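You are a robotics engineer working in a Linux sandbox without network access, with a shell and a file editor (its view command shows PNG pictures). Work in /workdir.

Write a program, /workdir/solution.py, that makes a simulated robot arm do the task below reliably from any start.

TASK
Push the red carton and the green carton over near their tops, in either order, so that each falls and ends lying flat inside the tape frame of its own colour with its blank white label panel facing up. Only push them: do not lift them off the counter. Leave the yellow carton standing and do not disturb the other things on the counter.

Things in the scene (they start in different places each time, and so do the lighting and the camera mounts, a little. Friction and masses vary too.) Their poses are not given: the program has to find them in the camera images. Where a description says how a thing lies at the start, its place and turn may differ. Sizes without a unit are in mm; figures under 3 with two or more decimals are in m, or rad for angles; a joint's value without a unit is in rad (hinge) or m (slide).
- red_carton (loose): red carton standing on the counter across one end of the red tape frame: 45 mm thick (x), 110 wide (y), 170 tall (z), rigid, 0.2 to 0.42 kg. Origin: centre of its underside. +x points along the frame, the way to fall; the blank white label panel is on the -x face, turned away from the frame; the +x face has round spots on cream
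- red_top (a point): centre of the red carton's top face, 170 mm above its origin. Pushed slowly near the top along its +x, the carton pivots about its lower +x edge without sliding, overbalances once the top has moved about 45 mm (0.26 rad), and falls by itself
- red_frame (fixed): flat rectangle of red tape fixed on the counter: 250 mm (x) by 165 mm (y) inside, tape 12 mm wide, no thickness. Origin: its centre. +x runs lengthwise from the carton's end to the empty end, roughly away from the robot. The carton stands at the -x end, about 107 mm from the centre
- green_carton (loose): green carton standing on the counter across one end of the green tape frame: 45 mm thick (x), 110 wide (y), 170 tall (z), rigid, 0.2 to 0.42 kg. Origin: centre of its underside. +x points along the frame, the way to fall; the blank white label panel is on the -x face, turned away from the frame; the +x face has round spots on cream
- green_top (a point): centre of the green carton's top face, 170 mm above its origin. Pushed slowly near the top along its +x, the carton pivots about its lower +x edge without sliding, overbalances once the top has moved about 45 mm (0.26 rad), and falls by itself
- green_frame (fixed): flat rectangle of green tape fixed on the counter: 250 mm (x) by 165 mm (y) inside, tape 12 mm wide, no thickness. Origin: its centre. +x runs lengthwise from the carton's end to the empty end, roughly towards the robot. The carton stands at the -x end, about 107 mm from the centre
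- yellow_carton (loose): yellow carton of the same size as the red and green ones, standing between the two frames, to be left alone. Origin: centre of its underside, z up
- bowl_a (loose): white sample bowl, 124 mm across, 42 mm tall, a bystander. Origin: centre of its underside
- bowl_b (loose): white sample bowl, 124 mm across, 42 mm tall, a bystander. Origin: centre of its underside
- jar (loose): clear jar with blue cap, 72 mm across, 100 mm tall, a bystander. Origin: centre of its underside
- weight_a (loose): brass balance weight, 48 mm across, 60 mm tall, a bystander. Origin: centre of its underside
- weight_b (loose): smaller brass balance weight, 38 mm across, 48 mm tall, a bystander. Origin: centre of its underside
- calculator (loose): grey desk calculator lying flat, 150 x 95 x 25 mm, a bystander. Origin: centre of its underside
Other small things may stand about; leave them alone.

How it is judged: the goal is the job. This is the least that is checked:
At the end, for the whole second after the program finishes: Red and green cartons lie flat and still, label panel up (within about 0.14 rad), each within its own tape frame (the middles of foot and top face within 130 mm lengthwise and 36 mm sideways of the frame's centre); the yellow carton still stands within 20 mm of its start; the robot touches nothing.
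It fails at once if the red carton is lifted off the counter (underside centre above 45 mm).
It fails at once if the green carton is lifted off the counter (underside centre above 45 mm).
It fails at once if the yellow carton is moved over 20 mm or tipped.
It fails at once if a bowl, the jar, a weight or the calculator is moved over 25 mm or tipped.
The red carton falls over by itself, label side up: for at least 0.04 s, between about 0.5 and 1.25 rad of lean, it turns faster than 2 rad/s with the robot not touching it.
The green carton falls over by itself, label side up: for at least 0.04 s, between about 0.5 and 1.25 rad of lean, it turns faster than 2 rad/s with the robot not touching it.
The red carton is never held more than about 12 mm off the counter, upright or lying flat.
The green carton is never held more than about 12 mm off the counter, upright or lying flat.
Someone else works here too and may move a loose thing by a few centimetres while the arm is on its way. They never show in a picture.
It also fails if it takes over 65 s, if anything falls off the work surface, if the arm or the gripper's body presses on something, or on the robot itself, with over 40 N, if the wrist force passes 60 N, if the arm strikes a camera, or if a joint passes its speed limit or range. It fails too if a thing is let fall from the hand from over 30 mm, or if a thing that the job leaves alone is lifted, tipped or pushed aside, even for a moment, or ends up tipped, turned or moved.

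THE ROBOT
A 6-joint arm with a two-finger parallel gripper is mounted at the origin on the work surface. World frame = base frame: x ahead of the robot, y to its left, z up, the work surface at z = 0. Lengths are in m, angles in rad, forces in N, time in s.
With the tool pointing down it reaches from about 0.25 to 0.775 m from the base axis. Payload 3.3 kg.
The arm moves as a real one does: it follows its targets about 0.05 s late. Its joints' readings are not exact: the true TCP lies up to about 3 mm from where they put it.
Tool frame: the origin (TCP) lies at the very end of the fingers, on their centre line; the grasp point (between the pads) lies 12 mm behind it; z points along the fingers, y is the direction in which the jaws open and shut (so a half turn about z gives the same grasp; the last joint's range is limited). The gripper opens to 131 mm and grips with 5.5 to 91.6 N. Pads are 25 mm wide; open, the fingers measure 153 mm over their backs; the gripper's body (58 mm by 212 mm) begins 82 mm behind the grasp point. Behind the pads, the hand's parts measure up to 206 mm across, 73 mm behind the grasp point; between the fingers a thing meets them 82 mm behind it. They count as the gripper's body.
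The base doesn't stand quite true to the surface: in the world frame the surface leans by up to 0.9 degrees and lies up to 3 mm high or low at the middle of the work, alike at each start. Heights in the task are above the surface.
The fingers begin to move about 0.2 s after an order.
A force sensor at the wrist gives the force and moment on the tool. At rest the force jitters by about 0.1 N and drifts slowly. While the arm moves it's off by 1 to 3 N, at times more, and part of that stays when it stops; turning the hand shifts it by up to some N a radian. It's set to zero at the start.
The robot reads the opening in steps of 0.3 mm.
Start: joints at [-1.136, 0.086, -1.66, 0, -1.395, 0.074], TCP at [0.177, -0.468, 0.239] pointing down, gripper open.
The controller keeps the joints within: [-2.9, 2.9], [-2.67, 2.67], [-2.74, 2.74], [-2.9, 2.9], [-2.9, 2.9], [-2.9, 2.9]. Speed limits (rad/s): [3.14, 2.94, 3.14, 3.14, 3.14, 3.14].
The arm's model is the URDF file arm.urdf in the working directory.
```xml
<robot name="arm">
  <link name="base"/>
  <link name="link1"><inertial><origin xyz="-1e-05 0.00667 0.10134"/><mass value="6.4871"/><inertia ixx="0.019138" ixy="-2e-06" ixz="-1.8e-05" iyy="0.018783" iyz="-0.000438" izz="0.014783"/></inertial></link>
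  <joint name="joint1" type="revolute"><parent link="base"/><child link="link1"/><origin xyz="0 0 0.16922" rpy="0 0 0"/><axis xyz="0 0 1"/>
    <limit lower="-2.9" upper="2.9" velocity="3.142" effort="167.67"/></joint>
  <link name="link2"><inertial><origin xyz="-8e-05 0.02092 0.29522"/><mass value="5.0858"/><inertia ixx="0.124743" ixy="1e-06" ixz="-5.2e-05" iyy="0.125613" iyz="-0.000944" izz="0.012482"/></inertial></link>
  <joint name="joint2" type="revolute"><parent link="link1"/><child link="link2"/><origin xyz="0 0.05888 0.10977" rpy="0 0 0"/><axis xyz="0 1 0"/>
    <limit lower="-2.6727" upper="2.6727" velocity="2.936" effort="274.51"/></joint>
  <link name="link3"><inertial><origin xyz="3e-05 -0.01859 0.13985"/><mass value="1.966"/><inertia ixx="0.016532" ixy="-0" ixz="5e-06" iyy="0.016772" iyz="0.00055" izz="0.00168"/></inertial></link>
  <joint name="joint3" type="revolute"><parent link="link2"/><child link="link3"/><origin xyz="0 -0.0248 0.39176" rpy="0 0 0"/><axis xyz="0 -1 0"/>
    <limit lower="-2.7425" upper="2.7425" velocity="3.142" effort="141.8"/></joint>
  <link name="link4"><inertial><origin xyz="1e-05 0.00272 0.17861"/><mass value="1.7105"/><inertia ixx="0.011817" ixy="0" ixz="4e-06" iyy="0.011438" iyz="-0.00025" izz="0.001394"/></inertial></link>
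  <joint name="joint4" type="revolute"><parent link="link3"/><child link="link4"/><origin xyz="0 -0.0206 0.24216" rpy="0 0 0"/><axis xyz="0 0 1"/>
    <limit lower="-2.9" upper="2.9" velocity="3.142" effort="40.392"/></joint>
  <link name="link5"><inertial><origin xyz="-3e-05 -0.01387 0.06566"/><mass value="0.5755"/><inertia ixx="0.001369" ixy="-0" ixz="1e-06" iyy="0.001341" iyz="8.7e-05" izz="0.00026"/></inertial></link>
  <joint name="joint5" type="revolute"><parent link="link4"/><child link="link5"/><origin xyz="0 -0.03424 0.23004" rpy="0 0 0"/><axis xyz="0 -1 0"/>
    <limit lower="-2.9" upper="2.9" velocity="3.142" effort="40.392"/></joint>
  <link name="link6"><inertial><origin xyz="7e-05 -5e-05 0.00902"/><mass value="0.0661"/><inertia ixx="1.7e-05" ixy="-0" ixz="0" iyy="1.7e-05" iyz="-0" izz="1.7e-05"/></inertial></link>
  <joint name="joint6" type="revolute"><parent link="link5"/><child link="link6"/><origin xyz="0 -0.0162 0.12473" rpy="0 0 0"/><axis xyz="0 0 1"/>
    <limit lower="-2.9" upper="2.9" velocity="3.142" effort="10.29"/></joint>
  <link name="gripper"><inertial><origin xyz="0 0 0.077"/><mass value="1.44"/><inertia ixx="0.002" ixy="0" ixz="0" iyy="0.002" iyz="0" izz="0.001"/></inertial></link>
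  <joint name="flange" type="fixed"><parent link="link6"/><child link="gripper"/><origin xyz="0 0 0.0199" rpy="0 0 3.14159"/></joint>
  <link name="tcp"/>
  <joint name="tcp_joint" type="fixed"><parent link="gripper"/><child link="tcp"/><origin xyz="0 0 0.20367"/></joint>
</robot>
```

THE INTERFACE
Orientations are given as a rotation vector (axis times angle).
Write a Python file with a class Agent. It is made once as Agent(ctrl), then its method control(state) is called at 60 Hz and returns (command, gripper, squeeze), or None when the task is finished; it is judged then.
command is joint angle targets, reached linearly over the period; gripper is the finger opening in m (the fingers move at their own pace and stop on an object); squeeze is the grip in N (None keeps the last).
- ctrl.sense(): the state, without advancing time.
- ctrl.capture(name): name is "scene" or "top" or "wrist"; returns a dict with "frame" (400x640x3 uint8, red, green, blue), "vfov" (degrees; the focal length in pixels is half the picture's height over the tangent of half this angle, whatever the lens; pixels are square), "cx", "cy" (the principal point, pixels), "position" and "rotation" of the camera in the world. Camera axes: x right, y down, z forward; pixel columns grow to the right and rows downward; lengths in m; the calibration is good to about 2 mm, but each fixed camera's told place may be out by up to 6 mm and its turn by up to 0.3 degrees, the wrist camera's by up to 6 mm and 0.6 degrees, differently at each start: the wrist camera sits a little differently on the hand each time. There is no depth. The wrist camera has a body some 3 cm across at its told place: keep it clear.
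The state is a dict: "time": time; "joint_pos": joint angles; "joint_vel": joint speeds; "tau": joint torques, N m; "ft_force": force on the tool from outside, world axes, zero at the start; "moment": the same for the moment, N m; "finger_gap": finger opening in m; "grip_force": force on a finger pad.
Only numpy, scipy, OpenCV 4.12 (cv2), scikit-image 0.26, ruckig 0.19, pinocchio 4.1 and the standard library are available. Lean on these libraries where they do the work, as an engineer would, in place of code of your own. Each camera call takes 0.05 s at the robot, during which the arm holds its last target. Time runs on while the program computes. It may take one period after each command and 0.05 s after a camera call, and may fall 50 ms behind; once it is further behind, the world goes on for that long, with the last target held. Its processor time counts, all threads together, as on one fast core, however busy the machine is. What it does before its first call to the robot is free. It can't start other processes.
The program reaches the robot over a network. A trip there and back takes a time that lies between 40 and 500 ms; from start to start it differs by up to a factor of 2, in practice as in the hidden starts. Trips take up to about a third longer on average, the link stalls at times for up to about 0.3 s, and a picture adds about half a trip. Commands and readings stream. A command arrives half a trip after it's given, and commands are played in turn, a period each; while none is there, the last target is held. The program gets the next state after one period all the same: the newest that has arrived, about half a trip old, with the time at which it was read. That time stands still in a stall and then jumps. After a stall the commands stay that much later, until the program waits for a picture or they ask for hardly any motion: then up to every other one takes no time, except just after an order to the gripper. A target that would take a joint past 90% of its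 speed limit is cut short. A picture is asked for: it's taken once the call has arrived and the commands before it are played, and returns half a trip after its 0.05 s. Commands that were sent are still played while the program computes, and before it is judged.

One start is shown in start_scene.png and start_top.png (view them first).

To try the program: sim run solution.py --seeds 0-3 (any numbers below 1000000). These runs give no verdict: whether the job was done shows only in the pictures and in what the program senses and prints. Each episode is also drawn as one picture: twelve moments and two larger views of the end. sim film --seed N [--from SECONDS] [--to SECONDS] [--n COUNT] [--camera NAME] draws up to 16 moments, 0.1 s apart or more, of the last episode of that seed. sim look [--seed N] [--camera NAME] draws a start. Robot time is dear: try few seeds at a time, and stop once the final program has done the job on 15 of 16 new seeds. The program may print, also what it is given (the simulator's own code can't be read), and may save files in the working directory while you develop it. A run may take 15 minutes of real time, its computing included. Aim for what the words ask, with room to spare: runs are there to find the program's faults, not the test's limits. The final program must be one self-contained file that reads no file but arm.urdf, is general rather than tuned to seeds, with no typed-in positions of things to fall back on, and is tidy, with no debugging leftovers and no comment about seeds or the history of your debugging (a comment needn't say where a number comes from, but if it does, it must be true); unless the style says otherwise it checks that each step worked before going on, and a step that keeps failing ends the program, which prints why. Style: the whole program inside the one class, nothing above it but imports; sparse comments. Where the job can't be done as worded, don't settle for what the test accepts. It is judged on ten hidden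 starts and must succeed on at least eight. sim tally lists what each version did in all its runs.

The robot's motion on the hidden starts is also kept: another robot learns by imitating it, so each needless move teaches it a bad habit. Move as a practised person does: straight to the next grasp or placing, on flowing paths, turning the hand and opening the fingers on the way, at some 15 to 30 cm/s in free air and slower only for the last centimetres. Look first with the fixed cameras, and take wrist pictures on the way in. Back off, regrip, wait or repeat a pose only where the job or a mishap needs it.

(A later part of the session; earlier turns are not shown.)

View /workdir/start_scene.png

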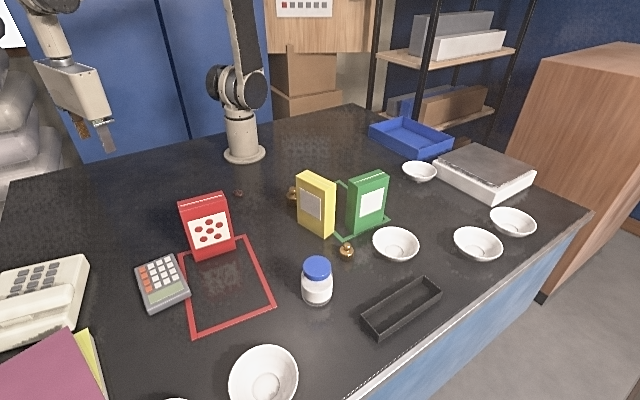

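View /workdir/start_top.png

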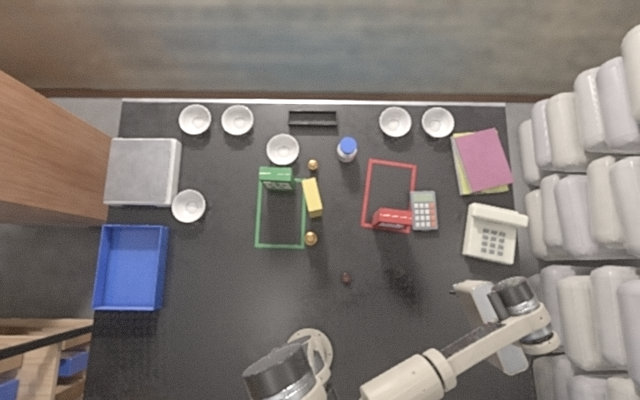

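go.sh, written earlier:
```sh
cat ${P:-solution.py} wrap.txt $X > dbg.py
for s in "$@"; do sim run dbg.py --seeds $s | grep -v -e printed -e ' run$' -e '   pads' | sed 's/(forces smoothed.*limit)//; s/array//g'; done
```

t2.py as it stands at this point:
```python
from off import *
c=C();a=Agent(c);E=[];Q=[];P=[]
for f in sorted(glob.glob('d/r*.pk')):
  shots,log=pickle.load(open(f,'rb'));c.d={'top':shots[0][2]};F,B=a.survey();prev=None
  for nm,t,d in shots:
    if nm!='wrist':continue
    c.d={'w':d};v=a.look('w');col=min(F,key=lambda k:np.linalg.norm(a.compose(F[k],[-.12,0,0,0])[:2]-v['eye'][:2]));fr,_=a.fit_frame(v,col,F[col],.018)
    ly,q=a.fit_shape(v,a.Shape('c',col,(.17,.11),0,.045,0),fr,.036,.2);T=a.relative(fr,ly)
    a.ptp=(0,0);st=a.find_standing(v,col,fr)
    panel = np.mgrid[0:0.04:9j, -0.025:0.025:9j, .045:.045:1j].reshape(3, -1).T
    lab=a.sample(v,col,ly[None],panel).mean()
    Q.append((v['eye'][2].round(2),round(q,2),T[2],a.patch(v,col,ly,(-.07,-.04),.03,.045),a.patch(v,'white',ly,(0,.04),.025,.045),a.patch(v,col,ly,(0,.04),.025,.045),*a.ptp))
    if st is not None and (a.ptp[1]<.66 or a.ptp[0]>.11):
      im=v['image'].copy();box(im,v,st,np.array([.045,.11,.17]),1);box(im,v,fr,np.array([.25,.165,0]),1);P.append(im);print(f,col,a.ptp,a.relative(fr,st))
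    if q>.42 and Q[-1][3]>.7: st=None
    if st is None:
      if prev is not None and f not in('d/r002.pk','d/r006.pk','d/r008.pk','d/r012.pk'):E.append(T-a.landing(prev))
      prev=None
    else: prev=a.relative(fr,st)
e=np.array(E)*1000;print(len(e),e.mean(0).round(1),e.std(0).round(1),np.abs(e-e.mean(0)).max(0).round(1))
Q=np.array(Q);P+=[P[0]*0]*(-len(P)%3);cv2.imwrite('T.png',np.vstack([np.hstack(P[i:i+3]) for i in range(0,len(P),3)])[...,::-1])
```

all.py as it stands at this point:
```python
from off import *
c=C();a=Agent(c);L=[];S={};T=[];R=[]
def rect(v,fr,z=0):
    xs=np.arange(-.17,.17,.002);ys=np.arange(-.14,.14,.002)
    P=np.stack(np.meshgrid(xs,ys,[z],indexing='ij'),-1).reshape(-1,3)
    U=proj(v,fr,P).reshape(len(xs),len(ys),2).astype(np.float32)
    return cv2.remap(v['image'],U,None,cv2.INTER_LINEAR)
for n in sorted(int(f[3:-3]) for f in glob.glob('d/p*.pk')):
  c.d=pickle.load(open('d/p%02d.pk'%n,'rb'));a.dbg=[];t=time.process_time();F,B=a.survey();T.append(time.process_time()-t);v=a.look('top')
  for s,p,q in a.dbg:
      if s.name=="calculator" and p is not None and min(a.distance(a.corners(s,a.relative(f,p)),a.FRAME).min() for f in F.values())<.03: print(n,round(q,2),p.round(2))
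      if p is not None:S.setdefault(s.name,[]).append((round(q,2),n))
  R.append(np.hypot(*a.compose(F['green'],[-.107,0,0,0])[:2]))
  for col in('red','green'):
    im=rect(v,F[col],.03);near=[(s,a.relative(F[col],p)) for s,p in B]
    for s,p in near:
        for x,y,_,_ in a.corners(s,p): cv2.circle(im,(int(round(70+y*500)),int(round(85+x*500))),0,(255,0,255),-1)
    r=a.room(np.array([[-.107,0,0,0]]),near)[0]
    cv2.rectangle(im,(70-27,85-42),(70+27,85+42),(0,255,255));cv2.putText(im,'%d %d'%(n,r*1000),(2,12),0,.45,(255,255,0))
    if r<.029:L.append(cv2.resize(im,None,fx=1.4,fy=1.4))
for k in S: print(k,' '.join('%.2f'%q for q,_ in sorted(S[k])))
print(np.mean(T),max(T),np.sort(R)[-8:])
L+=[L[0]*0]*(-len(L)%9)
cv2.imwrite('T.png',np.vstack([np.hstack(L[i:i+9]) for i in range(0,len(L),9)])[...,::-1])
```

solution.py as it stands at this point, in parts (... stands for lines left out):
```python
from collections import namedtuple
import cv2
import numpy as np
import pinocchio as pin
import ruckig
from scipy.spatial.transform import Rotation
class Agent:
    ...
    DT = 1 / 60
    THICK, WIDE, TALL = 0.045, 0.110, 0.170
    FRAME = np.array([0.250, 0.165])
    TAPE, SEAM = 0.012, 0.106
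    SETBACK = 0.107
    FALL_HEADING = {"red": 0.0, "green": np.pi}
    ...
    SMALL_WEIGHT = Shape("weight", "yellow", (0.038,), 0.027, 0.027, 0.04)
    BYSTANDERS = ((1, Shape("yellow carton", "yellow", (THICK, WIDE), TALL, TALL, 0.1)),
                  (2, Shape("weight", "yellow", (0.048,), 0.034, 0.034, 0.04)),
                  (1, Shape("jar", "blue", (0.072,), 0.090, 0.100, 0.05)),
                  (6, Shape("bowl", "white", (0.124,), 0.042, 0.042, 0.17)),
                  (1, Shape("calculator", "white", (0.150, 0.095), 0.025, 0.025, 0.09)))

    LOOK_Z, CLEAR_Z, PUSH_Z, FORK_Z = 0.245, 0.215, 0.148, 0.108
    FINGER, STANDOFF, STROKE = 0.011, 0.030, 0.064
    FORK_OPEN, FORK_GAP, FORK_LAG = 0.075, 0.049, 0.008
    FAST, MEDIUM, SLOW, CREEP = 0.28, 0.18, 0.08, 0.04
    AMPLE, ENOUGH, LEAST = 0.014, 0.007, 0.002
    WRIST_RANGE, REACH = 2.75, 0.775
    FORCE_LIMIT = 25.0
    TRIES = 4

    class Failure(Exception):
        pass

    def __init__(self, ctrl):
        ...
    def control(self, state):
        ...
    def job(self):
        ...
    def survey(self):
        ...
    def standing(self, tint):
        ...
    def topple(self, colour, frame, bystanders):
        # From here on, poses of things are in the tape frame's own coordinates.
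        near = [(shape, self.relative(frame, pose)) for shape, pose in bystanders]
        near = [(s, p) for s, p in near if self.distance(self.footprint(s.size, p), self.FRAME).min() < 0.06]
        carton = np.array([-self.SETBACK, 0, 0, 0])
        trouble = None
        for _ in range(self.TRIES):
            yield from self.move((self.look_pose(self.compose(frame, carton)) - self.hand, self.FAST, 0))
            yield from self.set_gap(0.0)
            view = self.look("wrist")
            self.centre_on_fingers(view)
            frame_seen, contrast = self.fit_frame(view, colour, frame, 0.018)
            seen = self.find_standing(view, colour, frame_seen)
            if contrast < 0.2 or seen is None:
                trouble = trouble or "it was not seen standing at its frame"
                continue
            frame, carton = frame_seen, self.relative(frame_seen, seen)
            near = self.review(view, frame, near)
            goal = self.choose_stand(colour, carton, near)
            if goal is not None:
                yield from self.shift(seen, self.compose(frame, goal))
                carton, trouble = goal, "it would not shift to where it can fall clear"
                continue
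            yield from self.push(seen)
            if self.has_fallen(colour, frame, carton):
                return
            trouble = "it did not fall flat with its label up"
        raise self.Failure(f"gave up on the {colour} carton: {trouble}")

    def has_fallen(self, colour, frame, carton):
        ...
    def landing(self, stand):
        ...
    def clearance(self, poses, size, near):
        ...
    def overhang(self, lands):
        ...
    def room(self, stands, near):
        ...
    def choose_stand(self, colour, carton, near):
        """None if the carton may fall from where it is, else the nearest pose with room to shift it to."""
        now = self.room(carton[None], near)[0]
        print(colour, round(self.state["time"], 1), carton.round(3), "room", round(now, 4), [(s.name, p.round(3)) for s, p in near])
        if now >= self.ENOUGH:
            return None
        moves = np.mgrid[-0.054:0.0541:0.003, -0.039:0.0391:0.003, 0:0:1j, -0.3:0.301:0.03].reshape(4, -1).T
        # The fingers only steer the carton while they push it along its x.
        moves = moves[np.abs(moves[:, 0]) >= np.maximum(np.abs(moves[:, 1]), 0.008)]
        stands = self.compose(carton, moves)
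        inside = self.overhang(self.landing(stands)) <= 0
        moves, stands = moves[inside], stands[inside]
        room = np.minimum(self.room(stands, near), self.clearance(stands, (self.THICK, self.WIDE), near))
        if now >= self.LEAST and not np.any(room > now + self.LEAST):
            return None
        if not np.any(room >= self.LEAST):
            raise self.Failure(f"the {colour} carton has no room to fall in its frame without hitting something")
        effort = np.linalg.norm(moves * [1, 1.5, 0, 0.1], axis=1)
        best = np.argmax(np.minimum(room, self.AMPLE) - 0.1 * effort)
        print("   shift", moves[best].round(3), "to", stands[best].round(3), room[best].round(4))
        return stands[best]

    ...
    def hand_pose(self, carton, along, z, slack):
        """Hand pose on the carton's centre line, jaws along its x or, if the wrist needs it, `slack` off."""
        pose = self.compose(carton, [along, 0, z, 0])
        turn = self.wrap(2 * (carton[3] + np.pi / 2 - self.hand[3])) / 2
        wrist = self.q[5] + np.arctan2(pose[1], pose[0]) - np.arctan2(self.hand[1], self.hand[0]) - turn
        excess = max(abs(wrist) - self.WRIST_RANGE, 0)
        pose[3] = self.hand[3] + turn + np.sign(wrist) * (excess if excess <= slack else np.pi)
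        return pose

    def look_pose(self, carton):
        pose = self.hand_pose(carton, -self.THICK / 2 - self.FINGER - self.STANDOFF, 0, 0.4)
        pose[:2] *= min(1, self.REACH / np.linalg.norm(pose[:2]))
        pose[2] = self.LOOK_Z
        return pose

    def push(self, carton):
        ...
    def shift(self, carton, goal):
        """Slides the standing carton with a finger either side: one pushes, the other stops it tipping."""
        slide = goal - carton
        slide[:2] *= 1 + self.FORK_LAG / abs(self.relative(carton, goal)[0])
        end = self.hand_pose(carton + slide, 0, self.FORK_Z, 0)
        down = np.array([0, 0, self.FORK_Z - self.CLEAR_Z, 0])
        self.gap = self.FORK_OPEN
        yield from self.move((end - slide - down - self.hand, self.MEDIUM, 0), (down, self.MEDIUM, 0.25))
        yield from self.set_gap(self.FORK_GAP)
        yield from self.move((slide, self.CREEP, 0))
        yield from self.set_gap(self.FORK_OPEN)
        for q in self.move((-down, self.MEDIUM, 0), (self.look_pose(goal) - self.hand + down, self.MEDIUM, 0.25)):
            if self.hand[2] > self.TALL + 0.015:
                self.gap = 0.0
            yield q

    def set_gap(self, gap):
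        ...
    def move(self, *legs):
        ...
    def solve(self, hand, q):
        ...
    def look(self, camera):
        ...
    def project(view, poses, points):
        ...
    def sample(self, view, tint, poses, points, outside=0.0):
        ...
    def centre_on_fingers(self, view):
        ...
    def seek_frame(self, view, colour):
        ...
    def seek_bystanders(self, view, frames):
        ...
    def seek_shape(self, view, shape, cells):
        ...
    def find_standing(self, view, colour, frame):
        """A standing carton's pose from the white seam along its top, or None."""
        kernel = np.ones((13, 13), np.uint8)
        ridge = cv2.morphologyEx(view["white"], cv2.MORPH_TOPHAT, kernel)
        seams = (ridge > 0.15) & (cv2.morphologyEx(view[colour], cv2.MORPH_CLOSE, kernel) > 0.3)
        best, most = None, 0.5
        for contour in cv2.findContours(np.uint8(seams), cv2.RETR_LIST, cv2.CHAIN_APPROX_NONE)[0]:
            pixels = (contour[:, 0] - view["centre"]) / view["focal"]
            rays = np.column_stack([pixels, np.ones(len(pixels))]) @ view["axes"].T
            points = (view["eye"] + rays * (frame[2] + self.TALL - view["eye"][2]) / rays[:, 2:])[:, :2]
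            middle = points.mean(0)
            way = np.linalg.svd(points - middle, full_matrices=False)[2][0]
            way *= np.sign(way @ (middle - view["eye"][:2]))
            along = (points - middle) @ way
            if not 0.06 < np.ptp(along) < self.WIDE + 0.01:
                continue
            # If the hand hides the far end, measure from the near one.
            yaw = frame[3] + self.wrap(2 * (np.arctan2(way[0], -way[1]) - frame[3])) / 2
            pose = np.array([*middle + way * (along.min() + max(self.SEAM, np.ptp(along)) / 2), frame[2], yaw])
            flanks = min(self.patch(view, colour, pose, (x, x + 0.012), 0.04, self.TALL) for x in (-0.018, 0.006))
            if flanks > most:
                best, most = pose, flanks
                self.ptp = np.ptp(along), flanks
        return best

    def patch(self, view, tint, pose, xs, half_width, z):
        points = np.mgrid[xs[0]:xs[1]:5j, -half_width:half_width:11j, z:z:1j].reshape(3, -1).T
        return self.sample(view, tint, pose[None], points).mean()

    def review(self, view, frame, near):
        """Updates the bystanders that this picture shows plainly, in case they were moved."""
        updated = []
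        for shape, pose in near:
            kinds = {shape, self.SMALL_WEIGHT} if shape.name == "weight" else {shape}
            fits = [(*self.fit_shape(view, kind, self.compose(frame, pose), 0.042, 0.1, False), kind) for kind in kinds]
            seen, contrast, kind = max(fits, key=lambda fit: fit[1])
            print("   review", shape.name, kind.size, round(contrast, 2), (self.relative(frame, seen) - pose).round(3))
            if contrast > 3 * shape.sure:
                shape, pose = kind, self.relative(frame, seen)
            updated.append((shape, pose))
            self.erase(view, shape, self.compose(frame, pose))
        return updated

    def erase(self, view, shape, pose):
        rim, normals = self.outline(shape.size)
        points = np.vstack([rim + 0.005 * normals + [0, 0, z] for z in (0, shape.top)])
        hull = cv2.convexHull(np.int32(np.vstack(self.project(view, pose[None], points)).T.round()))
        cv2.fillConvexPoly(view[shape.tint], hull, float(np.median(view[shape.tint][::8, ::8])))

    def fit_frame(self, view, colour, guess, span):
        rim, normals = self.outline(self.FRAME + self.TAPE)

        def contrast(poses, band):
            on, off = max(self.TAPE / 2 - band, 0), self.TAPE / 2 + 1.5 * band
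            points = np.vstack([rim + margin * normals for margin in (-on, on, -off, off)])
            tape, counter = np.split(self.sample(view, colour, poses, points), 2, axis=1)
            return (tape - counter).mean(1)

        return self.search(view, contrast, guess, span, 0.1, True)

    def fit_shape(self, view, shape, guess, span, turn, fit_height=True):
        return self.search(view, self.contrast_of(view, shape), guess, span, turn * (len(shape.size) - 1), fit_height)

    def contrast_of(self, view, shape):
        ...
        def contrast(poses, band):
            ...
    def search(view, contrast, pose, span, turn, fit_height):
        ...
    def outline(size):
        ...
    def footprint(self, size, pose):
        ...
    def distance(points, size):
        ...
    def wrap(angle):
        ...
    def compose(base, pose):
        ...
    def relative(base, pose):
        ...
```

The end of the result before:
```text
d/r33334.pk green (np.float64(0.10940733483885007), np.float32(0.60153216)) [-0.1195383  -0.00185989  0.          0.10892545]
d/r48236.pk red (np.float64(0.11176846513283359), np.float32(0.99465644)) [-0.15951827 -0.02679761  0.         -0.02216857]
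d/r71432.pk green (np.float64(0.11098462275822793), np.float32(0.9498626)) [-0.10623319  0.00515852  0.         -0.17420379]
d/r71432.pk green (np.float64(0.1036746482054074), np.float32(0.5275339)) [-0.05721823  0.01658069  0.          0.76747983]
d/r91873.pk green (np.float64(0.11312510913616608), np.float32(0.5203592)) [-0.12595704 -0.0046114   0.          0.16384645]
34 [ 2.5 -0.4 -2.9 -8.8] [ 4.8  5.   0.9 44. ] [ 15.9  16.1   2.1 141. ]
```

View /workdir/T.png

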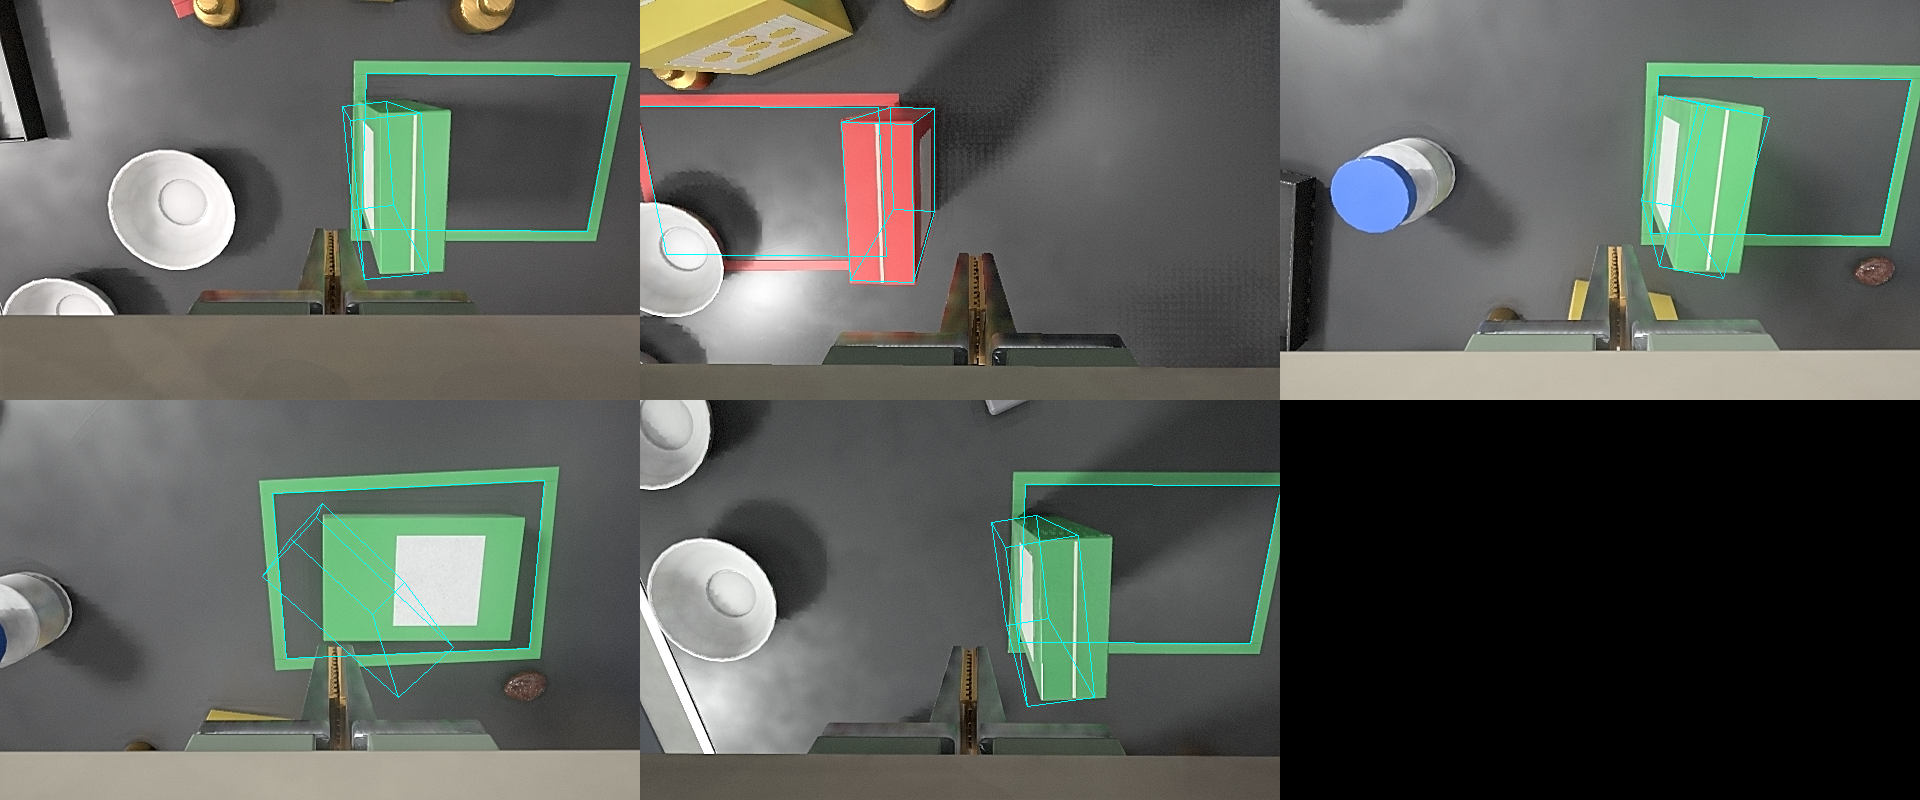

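```bash
cd /workdir; python3 - <<'E'
s=open('solution.py').read()
def R(a,b):
    global s
    assert a in s,a
    s=s.replace(a,b)
R('''        seams = (ridge > 0.15) & (cv2.morphologyEx(view[colour], cv2.MORPH_CLOSE, kernel) > 0.3)
''','''        ridge *= cv2.morphologyEx(view[colour], cv2.MORPH_CLOSE, kernel) > 0.3
        lines = [line[:, 0] for level in (0.15, 0.25, 0.35, 0.5)
                 for line in cv2.findContours(np.uint8(ridge > level), cv2.RETR_LIST, cv2.CHAIN_APPROX_NONE)[0]
                 if len(line) > 100]
''')
R("best, most = None, 0.5","best, most = None, 0.0")
R('''        for contour in cv2.findContours(np.uint8(seams), cv2.RETR_LIST, cv2.CHAIN_APPROX_NONE)[0]:
            pixels = (contour[:, 0] -''','''        for line in lines:
            pixels = (line -''')
R('''            way = np.linalg.svd(points - middle, full_matrices=False)[2][0]
''','''            way, across = np.linalg.svd(points - middle, full_matrices=False)[2]
''')
R("if not 0.06 < np.ptp(along) < self.WIDE + 0.01:","if not 0.06 < np.ptp(along) < self.WIDE + 0.01 or np.ptp(points @ across) > 0.006:")
R('''            if flanks > most:
                best, most = pose, flanks
''','''            score = flanks - 10 * abs(np.ptp(along) - self.SEAM)
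            if flanks > 0.5 and score > most:
                best, most = pose, score
''')
a=s.index('        rim, normals = self.outline(self.FRAME + self.TAPE)');b=s.index('        return self.search(view, contrast, guess, span, 0.1, True)')
s=s[:a]+'''        rim, normals = self.outline(self.FRAME + self.TAPE)
        signs = np.array([(x, y, 0) for x in (-1, 1) for y in (-1, 1)])
        corners = signs * np.append(self.FRAME + self.TAPE, 0) / 2

        def contrast(poses, band):
            on, off = max(self.TAPE / 2 - band, 0), self.TAPE / 2 + 1.5 * band
            sides = np.vstack([rim + margin * normals for margin in (-on, on, -off, off)])
            a, b, c, d = np.split(self.sample(view, colour, poses, sides), 4, axis=1)
            ends = np.vstack([corners + margin * signs * [1, 0, 0] for margin in (on, off)])
            tape, beyond = np.split(self.sample(view, colour, poses, ends), 2, axis=1)
            # Hidden tape counts for nothing; the corners fix the length when an end is hidden.
            return np.maximum(a + b - 2 * np.maximum(c, d), 0).mean(1) / 2 + 0.2 * np.maximum(tape - beyond, 0).mean(1)

'''+s[b:]
open('solution.py','w').write(s)
t=open('t2.py').read()
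t=t.replace("a.ptp[0]>.11)","abs(a.ptp[0]-.106)>.004 or f=='d/r48236.pk')").replace("fr,_=a.fit_frame(v,col,F[col],.018)","fr,fq=a.fit_frame(v,col,F[col],.018);FQ.append((fq,*a.relative(F[col],fr)))").replace("E=[];","E=[];FQ=[];")
t=t.replace("    if q>.42 and","    if (st is None)!=(q>.42 and Q[-1][3]>.7):print('MISMATCH',f,col,Q[-1])\n    if q>.42 and")+"\nprint(np.min(FQ,0),np.max(FQ,0))"
open('t2.py','w').write(t)
E
python3 t2.py; cp T.png U.png; sed -i 's/a.corners(s,/a.footprint(s.size,/g; s/^  R.append/  R.append(0);S.setdefault("frame",[]).extend((a.fit_frame(v,k,F[k],0)[1],n) for k in F);R.append/' all.py;  OMP_NUM_THREADS=1 python3 all.py | tail -7 | cut -c1-200
```

View /workdir/U.png

View /workdir/T.png

```text
MISMATCH d/r000.pk red (np.float64(0.4), 0.16, np.float64(-0.0085), np.float32(0.86687905), np.float32(0.7273417), np.float32(0.0014058402), 0, 0)
d/r011.pk red (np.float64(0.10034617566635626), np.float32(0.9525853)) [-0.10970668 -0.00041563  0.         -0.02317646]
d/r48236.pk green (np.float64(0.10629159981323194), np.float32(0.9557312)) [-0.10503992 -0.00113848  0.         -0.03442661]
d/r48236.pk red (np.float64(0.1061162676545031), np.float32(0.9706138)) [-0.10252243 -0.00879947  0.         -0.03618726]
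d/r48236.pk red (np.float64(0.10573224793064523), np.float32(0.9930985)) [-0.14986275 -0.02824188  0.         -0.03416857]
33 [ 1.2  0.3 -2.6 -1.1] [2.3 1.4 0.8 4.1] [ 4.7  3.7  1.9 10.6]
[ 0.3604615  -0.01649808 -0.01630609 -0.0075     -0.018     ] [1.09900975 0.01348752 0.01325396 0.011      0.018     ]
yellow carton 0.19 0.20 0.21 0.21 0.21 0.21 0.21 0.21 0.22 0.22 0.22 0.22 0.22 0.23 0.23 0.23 0.23 0.23 0.24 0.24 0.24 0.24 0.24 0.24 0.24 0.25 0.25 0.25 0.25 0.25 0.25 0.25 0.25 0.25 0.26 0.26 0.26 0
weight 0.01 0.02 0.03 0.04 0.04 0.04 0.04 0.05 0.05 0.05 0.05 0.05 0.05 0.05 0.05 0.05 0.05 0.05 0.06 0.06 0.06 0.06 0.06 0.06 0.06 0.06 0.06 0.06 0.06 0.06 0.06 0.06 0.06 0.06 0.06 0.06 0.07 0.07 0.0
bowl 0.03 0.04 0.04 0.04 0.04 0.05 0.05 0.05 0.05 0.05 0.05 0.05 0.06 0.06 0.06 0.06 0.06 0.06 0.06 0.06 0.06 0.06 0.06 0.07 0.07 0.07 0.07 0.07 0.07 0.07 0.07 0.07 0.07 0.07 0.07 0.07 0.07 0.07 0.07 
calculator 0.04 0.04 0.06 0.06 0.06 0.06 0.07 0.07 0.07 0.07 0.08 0.08 0.09 0.09 0.09 0.09 0.10 0.10 0.10 0.10 0.10 0.10 0.10 0.10 0.10 0.11 0.11 0.11 0.11 0.11 0.11 0.12 0.13 0.14 0.16 0.16 0.16 0.16
frame 0.17 0.21 0.22 0.23 0.23 0.24 0.24 0.25 0.25 0.26 0.26 0.26 0.26 0.26 0.27 0.27 0.27 0.27 0.27 0.28 0.28 0.28 0.28 0.28 0.28 0.28 0.28 0.28 0.29 0.29 0.29 0.29 0.30 0.30 0.30 0.30 0.30 0.30 0.31
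jar 0.06 0.07 0.08 0.09 0.09 0.10 0.10 0.11 0.11 0.11 0.11 0.12 0.12 0.13 0.13 0.14 0.14 0.15 0.15 0.16 0.16 0.16 0.16 0.16 0.17 0.17 0.18 0.18 0.18 0.18 0.18 0.18 0.18 0.19 0.19 0.19 0.19 0.19 0.20 0
0.09957685046774191 0.132669162 [0.70112753 0.71022344 0.71052619 0.7147502  0.71505918 0.71575782 0.71771459 0.7209833 ]
```

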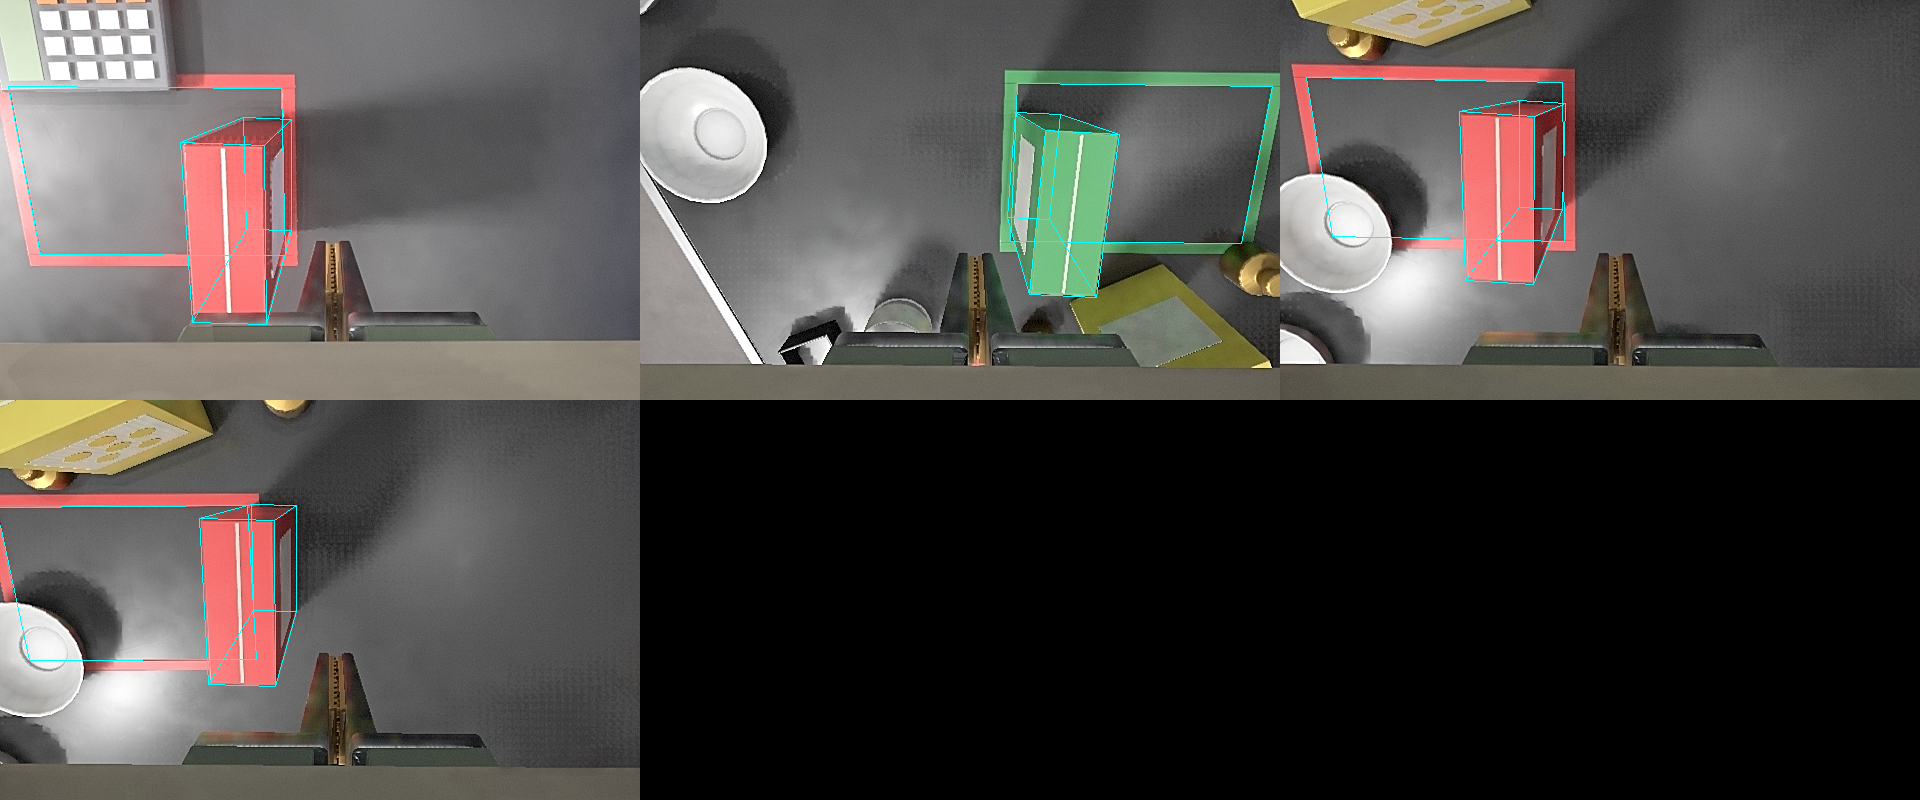

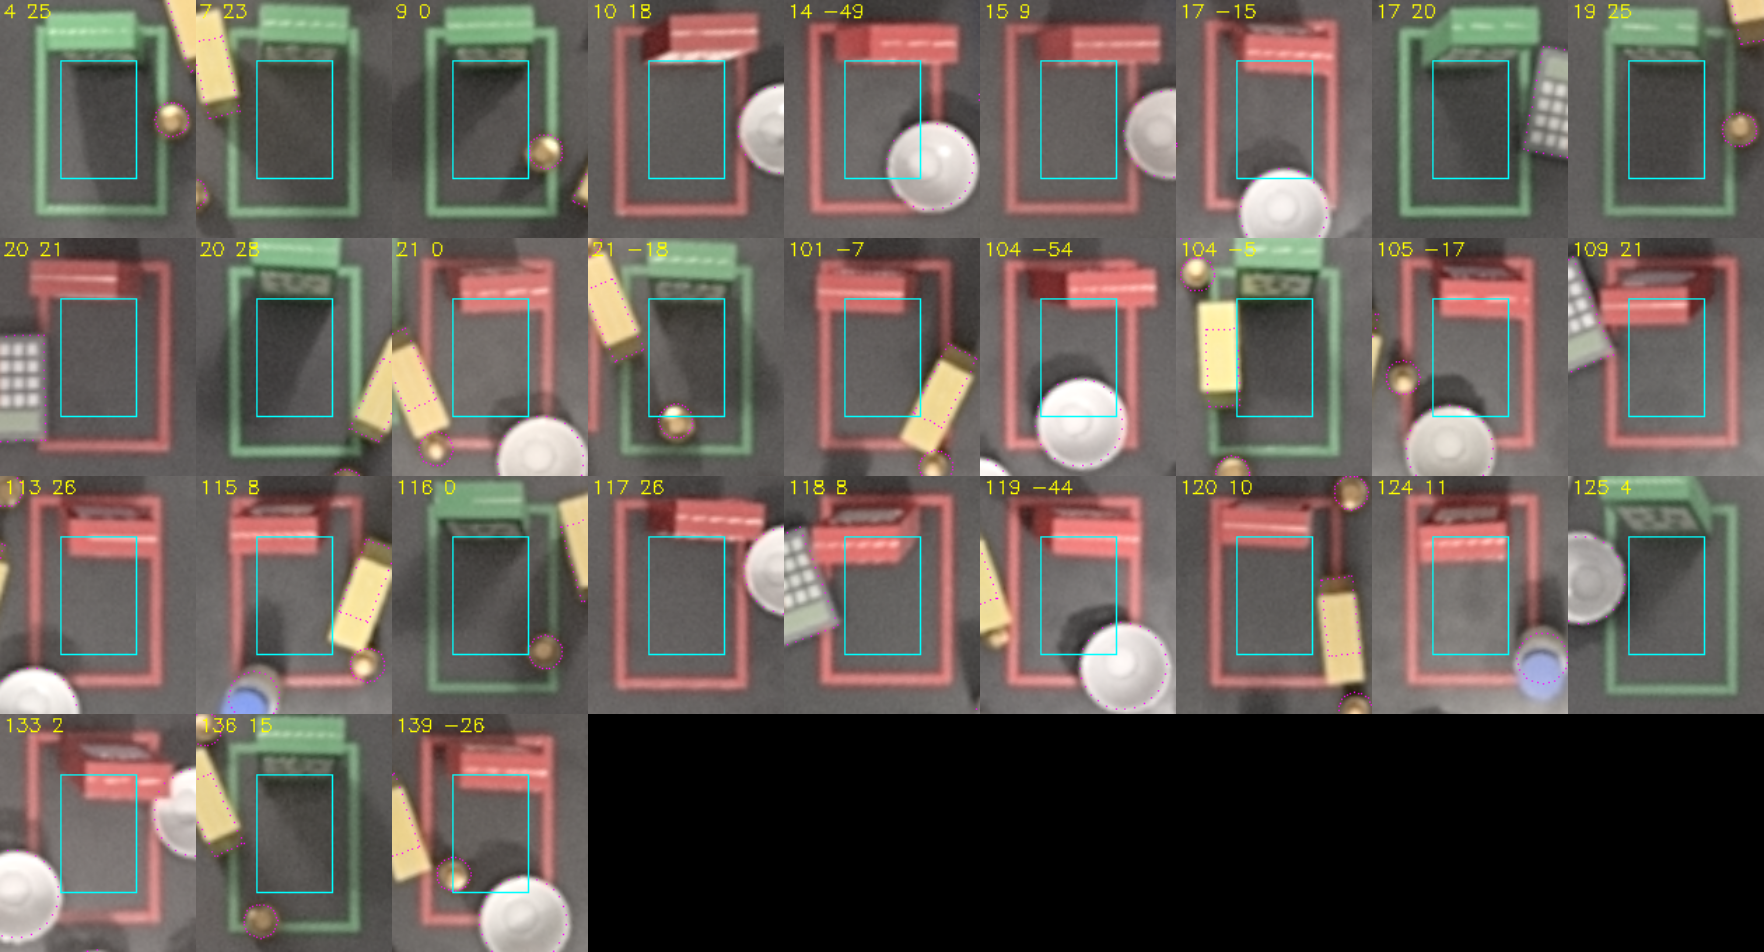

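```bash
cd /workdir; python3 - <<'E'
s=open('solution.py').read()
def R(a,b):
    global s
    assert a in s,a
    s=s.replace(a,b)
R("kernel = np.ones((13, 13), np.uint8)","kernel = np.ones((1, 13), np.uint8)")
R('''                trouble = trouble or "it was not seen standing at its frame"
''','''                # Look again from a little further on.
                carton, trouble = carton + [0.02, 0, 0, 0], trouble or "it was not seen standing at its frame"
''')
R('''        trouble = None
        for _ in range(self.TRIES):
            yield from self.move((self.look_pose(self.compose(frame, carton)) - self.hand, self.FAST, 0))
''','''        # A tight spot may call for a shift, which needs the jaws square and some wrist travel to spare.
        slack = 0.4 if self.room(carton[None], near)[0] > self.AMPLE else -0.15
        trouble = None
        for _ in range(self.TRIES):
            yield from self.move((self.look_pose(self.compose(frame, carton), slack) - self.hand, self.FAST, 0))
            slack = 0.4
''')
R("def look_pose(self, carton):","def look_pose(self, carton, slack=0.4):");R("self.STANDOFF, 0, 0.4)","self.STANDOFF, 0, slack)")
R('''        excess = max(abs(wrist) - self.WRIST_RANGE, 0)
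        pose[3] = self.hand[3] + turn + np.sign(wrist) * (excess if excess <= slack else np.pi)''','''        excess = abs(wrist) - self.WRIST_RANGE
        pose[3] = self.hand[3] + turn + np.sign(wrist) * (max(excess, 0) if excess <= slack else np.pi)''')
R("2.75, 0.775","2.8, 0.775")
R('''        slide = goal - carton
        slide[:2] *= 1 + self.FORK_LAG / abs(self.relative(carton, goal)[0])
''','''        along, across, _, turn = self.relative(carton, goal)
        # The carton lags in the play between the fingers, and a sideways drag skews it.
        slide = (goal - carton) * (1 + self.FORK_LAG / abs(along))
        slide[3] = 1.2 * turn + 0.11 * across / along
''')
R("np.mgrid[-0.054:0.0541:0.003, -0.039:0.0391:0.003, 0:0:1j, -0.3:0.301:0.03]","np.mgrid[-0.06:0.0601:0.002, -0.045:0.0451:0.003, :1, -0.3:0.301:0.025]")
R("np.maximum(np.abs(moves[:, 1]), 0.008)","np.maximum(np.abs(moves[:, 1]), 0.005)")
a=s.index('    def review(');b=s.index('    def erase(')
s=s[:a]+'''    def review(self, view, frame, near):
        """Updates the low bystanders that this close picture shows plainly, in case they were moved."""
        updated = []
        for shape, pose in near:
            if shape.top < self.TALL:
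                kinds = [shape, self.SMALL_WEIGHT] if shape.name == "weight" else [shape]
                fits = [(*self.fit_shape(view, k, self.compose(frame, pose), 0.042, 0.1, False), k) for k in kinds]
                seen, contrast, kind = max(fits, key=lambda fit: fit[1])
                print("   review", kind.name, kind.size, round(contrast, 2), (self.relative(frame, seen) - pose).round(3))
                if contrast > 3.5 * shape.sure or contrast > 0.4:
                    shape, pose = kind, self.relative(frame, seen)
            updated.append((shape, pose))
            self.erase(view, shape, self.compose(frame, pose))
        return updated

'''+s[b:]
open('solution.py','w').write(s)
E
python3 t2.py
cat > inj.txt <<'E'

_Dbg = Agent
class Agent(_Dbg):
    n = 0
    def topple(s, colour, frame, by):
        Agent.n += 1
        k = int(frame[0] * 1e4) % 2
        mv = [[(-.025, .025, 0, .1), (.028, -.025, 0, -.1)], [(-.03, -.028, 0, 0), (.03, .028, 0, .15)]][k][Agent.n - 1]
        nominal = np.array([-s.SETBACK, 0, 0, 0])
        yield from s.move((s.look_pose(s.compose(frame, nominal)) - s.hand, s.FAST, 0))
        v = s.look('wrist'); s.centre_on_fingers(v); f, _ = s.fit_frame(v, colour, frame, .018)
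        seen = s.find_standing(v, colour, f); goal = s.compose(seen, mv)
        print('INJECT', s.relative(f, goal).round(3))
        yield from s.shift(seen, goal)
        s.STROKE = .02 if Agent.n == 1 else .064
        yield from super().topple(colour, frame, by)
    def push(s, c):
        yield from super().push(c)
        s.STROKE = .064
E
sh go.sh 101-101 119-119 139-139 15-15; X=inj.txt sh go.sh 12-13 18-18
```

```text
d/r011.pk red (np.float64(0.09981911438487055), np.float32(0.9510152)) [-0.10968703  0.00011132  0.         -0.02339693]
d/r48236.pk green (np.float64(0.10631956908818896), np.float32(0.95572907)) [-0.10501434 -0.00112495  0.         -0.03502214]
d/r48236.pk red (np.float64(0.1061162676545031), np.float32(0.9706138)) [-0.10252243 -0.00879947  0.         -0.03618726]
d/r48236.pk red (np.float64(0.10573224793064523), np.float32(0.9930985)) [-0.14986275 -0.02824188  0.         -0.03416857]
34 [ 1.3  0.4 -2.7 -0.3] [2.4 1.5 0.8 5.7] [ 4.7  3.5  2.3 23.1]
[ 0.3604615  -0.01649808 -0.01630609 -0.0075     -0.018     ] [1.09900975 0.01348752 0.01325396 0.011      0.018     ]
seed 101: ran (17.3 s, 0.07 s of it while the program computed)
  peaks : {'wrist_N': 2.59, 'joint_speed': 0.23}
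       review weight (0.038,) 0.32 [ 0.017 -0.007  0.     0.   ]
    red 2.0 [-0.103 -0.008  0.    -0.046] room 0.0051 [('yellow carton', ([0.04 , 0.089, 0.   , 1.098])), ('weight', ([ 0.174,  0.069,  0.   , -0.372]))]
       shift [-0.03  -0.006  0.     0.025] to [-0.133 -0.012  0.    -0.021] 0.013
       review weight (0.038,) 0.16 [-0.024 -0.012  0.     0.   ]
    red 7.3 [-0.131 -0.013  0.     0.012] room 0.0086 [('yellow carton', ([0.04 , 0.089, 0.   , 1.098])), ('weight', ([ 0.15 ,  0.057,  0.   , -0.372]))]
       fell [-0.021 -0.009 -0.004  0.012] 0.92 expected [-0.024 -0.012  0.     0.012]
       foot, label 1.0 [1. 0.]
       review bowl (0.124,) 0.1 [ 0.    -0.002  0.     0.   ]
    green 12.6 [-0.11  -0.007  0.     0.049] room 0.0232 [('bowl', ([-0.058, -0.184,  0.   , -3.256]))]
       fell [-0.003 -0.003 -0.003  0.049] 0.69 expected [-0.003 -0.002  0.     0.049]
       foot, label 0.84 [0.99 0.01]
    Both cartons lie in their frames.
    d/r69762.pk
seed 101 drawn, picture: /workdir/pics/film_77_101.png
seed 119: ran (14.71 s, 0.14 s of it while the program computed)
  peaks : {'wrist_N': 4.72, 'joint_speed': 0.3}
       review weight (0.048,) 0.29 [ 0.004 -0.001  0.     0.   ]
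    green 2.7 [-0.105 -0.002  0.    -0.034] room 0.0213 [('yellow carton', ([ 0.004, -0.148,  0.   , -1.122])), ('weight', ([ 0.131, -0.103,  0.   , -2.752]))]
       fell [ 0.001 -0.007 -0.004 -0.04 ] 0.71 expected [ 0.002 -0.005  0.    -0.034]
       foot, label 1.0 [0.99 0.01]
       review bowl (0.124,) 0.42 [0.    0.002 0.    0.   ]
    red 7.5 [-0.102 -0.009  0.    -0.037] room -0.0338 [('yellow carton', ([-0.041, -0.155,  0.   ,  1.906])), ('bowl', ([0.101, 0.066, 0.   , 0.276]))]
       shift [-0.042 -0.018  0.     0.025] to [-0.145 -0.025  0.    -0.012] 0.0021
       review bowl (0.124,) 0.46 [ 0.001 -0.001  0.     0.   ]
    red 12.9 [-0.149 -0.025  0.    -0.027] room -0.0009 [('yellow carton', ([-0.041, -0.155,  0.   ,  1.906])), ('bowl', ([0.102, 0.065, 0.   , 0.276]))]
    Stopped: the red carton has no room to fall in its frame without hitting something
    d/r48236.pk
seed 119 drawn, picture: /workdir/pics/film_78_119.png
seed 139: ran (21.72 s, 0.08 s of it while the program computed)
  peaks : {'wrist_N': 2.08, 'joint_speed': 0.28}
       review calculator (0.15, 0.095) 0.02 [ 0.008 -0.034  0.    -0.16 ]
    green 2.4 [-0.112 -0.003  0.     0.055] room 0.0223 [('calculator', ([-0.096,  0.187,  0.   , -2.744]))]
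       fell [-0.001  0.002 -0.002  0.055] 0.78 expected [-0.004  0.003  0.     0.055]
       foot, label 0.98 [0.89 0.03]
       review weight (0.038,) 0.44 [0.002 0.001 0.    0.   ]
       review bowl (0.124,) 0.45 [-0.  0.  0.  0.]
    red 7.4 [-0.104 -0.008  0.    -0.044] room -0.037 [('yellow carton', ([-0.026, -0.14 ,  0.   ,  1.906])), ('weight', ([ 0.061, -0.052,  0.   ,  0.336])), ('bowl', ([0.123, 0.047, 0.   , 0.336]))]
       shift [-0.028  0.003  0.     0.2  ] to [-0.132 -0.003  0.     0.156] 0.0037
       review weight (0.038,) 0.54 [-0.001 -0.     0.     0.   ]
       review bowl (0.124,) 0.54 [-0.    -0.001  0.     0.   ]
    red 12.4 [-0.13  -0.     0.     0.154] room 0.0011 [('yellow carton', ([-0.026, -0.14 ,  0.   ,  1.906])), ('weight', ([ 0.06 , -0.052,  0.   ,  0.336])), ('bowl', ([0.123, 0.046, 0.   , 0.336]))]
       shift [-0.008  0.003  0.    -0.025] to [-0.138  0.001  0.     0.129] 0.0039
       review weight (0.038,) 0.51 [ 0. -0.  0.  0.]
       review bowl (0.124,) 0.51 [0.    0.001 0.    0.   ]
    red 17.1 [-0.139  0.002  0.     0.124] room 0.0037 [('yellow carton', ([-0.026, -0.14 ,  0.   ,  1.906])), ('weight', ([ 0.06 , -0.053,  0.   ,  0.336])), ('bowl', ([0.123, 0.047, 0.   , 0.336]))]
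       fell [-0.029  0.018 -0.004  0.13 ] 0.64 expected [-0.032  0.015  0.     0.124]
       foot, label 0.95 [0.88 0.  ]
    Both cartons lie in their frames.
    d/r91873.pk
seed 139 drawn, picture: /workdir/pics/film_79_139.png
seed 15: ran (18.36 s, 0.11 s of it while the program computed)
  peaks : {'wrist_N': 4.54, 'joint_speed': 0.37}
       review weight (0.038,) 0.06 [-0.023  0.01   0.     0.   ]
       review jar (0.072,) 0.24 [ 0.006 -0.001  0.     0.   ]
    green 3.0 [-0.11   0.008  0.    -0.031] room 0.0222 [('yellow carton', ([ 0.025, -0.134,  0.   , -1.37 ])), ('weight', ([ 0.183, -0.113,  0.   , -3.016])), ('jar', ([-0.201, -0.075,  0.   , -3.016]))]
       fell [-0.001  0.002 -0.002 -0.031] 0.57 expected [-0.002  0.005  0.    -0.031]
       foot, label 0.79 [0.94 0.  ]
       review bowl (0.124,) 0.4 [0.001 0.001 0.    0.   ]
    red 8.7 [-0.101  0.004  0.     0.009] room 0.006 [('bowl', ([0.021, 0.128, 0.   , 0.366]))]
       shift [-0.006 -0.003  0.    -0.05 ] to [-0.107  0.001  0.    -0.041] 0.0153
       review bowl (0.124,) 0.4 [-0.001  0.     0.     0.   ]
    red 13.7 [-0.107  0.002  0.    -0.009] room 0.0104 [('bowl', ([0.02 , 0.128, 0.   , 0.366]))]
       fell [ 0.005 -0.001 -0.005 -0.009] 0.58 expected [ 0.001  0.001  0.    -0.009]
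       foot, label 0.89 [0.97 0.01]
    Both cartons lie in their frames.
    d/r92701.pk
seed 15 drawn, picture: /workdir/pics/film_80_15.png
seed 12: ran (38.87 s, 0.12 s of it while the program computed)
  peaks : {'wrist_N': 2.96, 'joint_speed': 0.26}
    INJECT [-0.13   0.023  0.     0.115]
       review calculator (0.15, 0.095) 0.2 [-0.005  0.005  0.     0.01 ]
    green 8.6 [-0.135  0.025  0.     0.173] room -0.0279 [('calculator', ([ 0.019,  0.165,  0.   , -3.136]))]
       shift [ 0.012 -0.012  0.    -0.175] to [-0.121  0.015  0.    -0.002] 0.0143
       review calculator (0.15, 0.095) 0.16 [-0.013  0.013  0.     0.022]
    green 14.1 [-0.113  0.014  0.     0.002] room 0.0155 [('calculator', ([ 0.019,  0.165,  0.   , -3.136]))]
       fell [ 0.026  0.04  -0.005 -0.004] 0.25 expected [-0.005  0.014  0.     0.002]
       foot, label 0.0 [0.43 0.  ]
       review calculator (0.15, 0.095) 0.14 [-0.005  0.013  0.     0.006]
    green 17.1 [-0.107  0.014  0.     0.001] room 0.0157 [('calculator', ([ 0.019,  0.165,  0.   , -3.136]))]
       fell [-0.01   0.014 -0.002  0.001] 0.96 expected [0.    0.014 0.    0.001]
       foot, label 1.0 [0.96 0.  ]
    INJECT [-0.076  0.029  0.     0.095]
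       review bowl (0.124,) 0.02 [-0.032  0.055  0.     0.   ]
       review bowl (0.124,) 0.05 [0.024 0.008 0.    0.   ]
    red 28.5 [-0.066  0.03   0.     0.077] room -0.0148 [('bowl', ([ 0.198, -0.041,  0.   ,  0.174])), ('bowl', ([-0.139,  0.175,  0.   ,  0.174]))]
       shift [-0.018 -0.012  0.    -0.125] to [-0.083  0.016  0.    -0.048] 0.0143
       review bowl (0.124,) 0.16 [-0.001  0.001  0.     0.   ]
       review bowl (0.124,) 0.13 [-0.001 -0.003  0.     0.   ]
    red 34.1 [-0.085  0.015  0.    -0.123] room 0.0142 [('bowl', ([ 0.198, -0.041,  0.   ,  0.174])), ('bowl', ([-0.139,  0.175,  0.   ,  0.174]))]
       fell [ 0.024  0.005 -0.005 -0.123] 0.59 expected [ 0.022  0.002  0.    -0.123]
       foot, label 0.84 [0.89 0.  ]
    Both cartons lie in their frames.
    d/r7325.pk
seed 13: ran (33.33 s, 0.11 s of it while the program computed)
  peaks : {'wrist_N': 2.87, 'joint_speed': 0.28}
    INJECT [-0.136 -0.024  0.     0.051]
       review calculator (0.15, 0.095) 0.06 [-0.01   0.002  0.     0.016]
    green 8.7 [-0.132 -0.018  0.     0.096] room 0.0123 [('calculator', ([-0.067,  0.181,  0.   , -3.316]))]
       fell [-0.055 -0.031 -0.008  0.096] 0.13 expected [-0.025 -0.008  0.     0.096]
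       foot, label 0.9 [0.23 0.04]
       review calculator (0.15, 0.095) 0.07 [-0.004 -0.     0.     0.042]
    green 11.8 [-0.125 -0.018  0.     0.096] room 0.0142 [('calculator', ([-0.067,  0.181,  0.   , -3.316]))]
       fell [-0.022 -0.007 -0.002  0.102] 0.64 expected [-0.018 -0.007  0.     0.096]
       foot, label 0.92 [0.88 0.  ]
    INJECT [-0.086 -0.025  0.    -0.16 ]
       review weight (0.038,) 0.12 [0.    0.009 0.    0.   ]
       review bowl (0.124,) 0.24 [-0.003 -0.001  0.     0.   ]
    red 23.4 [-0.087 -0.021  0.    -0.208] room -0.0302 [('weight', ([-0.143, -0.161,  0.   , -0.3  ])), ('bowl', ([ 0.112,  0.192,  0.   , -0.3  ]))]
       shift [-0.008  0.006  0.     0.2  ] to [-0.094 -0.014  0.    -0.008] 0.0143
       review weight (0.048,) 0.31 [-0.     0.003  0.     0.   ]
       review bowl (0.124,) 0.23 [-0.001 -0.001  0.     0.   ]
    red 28.6 [-0.092 -0.012  0.    -0.054] room 0.0073 [('weight', ([-0.143, -0.159,  0.   , -0.3  ])), ('bowl', ([ 0.112,  0.192,  0.   , -0.3  ]))]
       fell [ 0.021 -0.017 -0.005 -0.054] 0.64 expected [ 0.016 -0.018  0.    -0.054]
       foot, label 0.95 [0.88 0.02]
    Both cartons lie in their frames.
    d/r55798.pk
seed 12 drawn, picture: /workdir/pics/film_82_12.png
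seed 13 drawn, picture: /workdir/pics/film_82_13.png
seed 18: ran (37.83 s, 0.09 s of it while the program computed)
  peaks : {'wrist_N': 2.58, 'joint_speed': 0.41}
    INJECT [-0.142 -0.033  0.     0.045]
    red 8.3 [-0.149 -0.033  0.    -0.007] room -0.0053 []
       shift [0.018 0.018 0.    0.025] to [-0.131 -0.016  0.     0.018] 0.0143
    red 13.4 [-0.121 -0.013  0.    -0.028] room 0.011 []
       fell [-0.003  0.023 -0.008 -0.016] 0.17 expected [-0.014 -0.016  0.    -0.028]
       foot, label 0.33 [0.63 0.  ]
    red 16.4 [-0.116 -0.014  0.    -0.021] room 0.0114 []
       fell [-0.012 -0.014 -0.004 -0.027] 0.86 expected [-0.008 -0.016  0.    -0.021]
       foot, label 0.98 [1. 0.]
    INJECT [-0.07  -0.032  0.    -0.078]
       review bowl (0.124,) 0.09 [-0.003 -0.004  0.     0.   ]
    green 27.9 [-0.061 -0.034  0.    -0.051] room -0.0149 [('bowl', ([-0.092, -0.178,  0.   , -3.202]))]
       shift [-0.02   0.018  0.     0.05 ] to [-0.08  -0.015  0.    -0.001] 0.0141
       review bowl (0.124,) 0.05 [ 0.009 -0.016  0.     0.   ]
    green 33.2 [-0.086 -0.013  0.     0.06 ] room 0.0175 [('bowl', ([-0.092, -0.178,  0.   , -3.202]))]
       fell [ 0.02  -0.007 -0.004  0.054] 0.7 expected [ 0.021 -0.007  0.     0.06 ]
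       foot, label 0.95 [0.91 0.  ]
    Both cartons lie in their frames.
    d/r1859.pk
seed 18 drawn, picture: /workdir/pics/film_83_18.png
```

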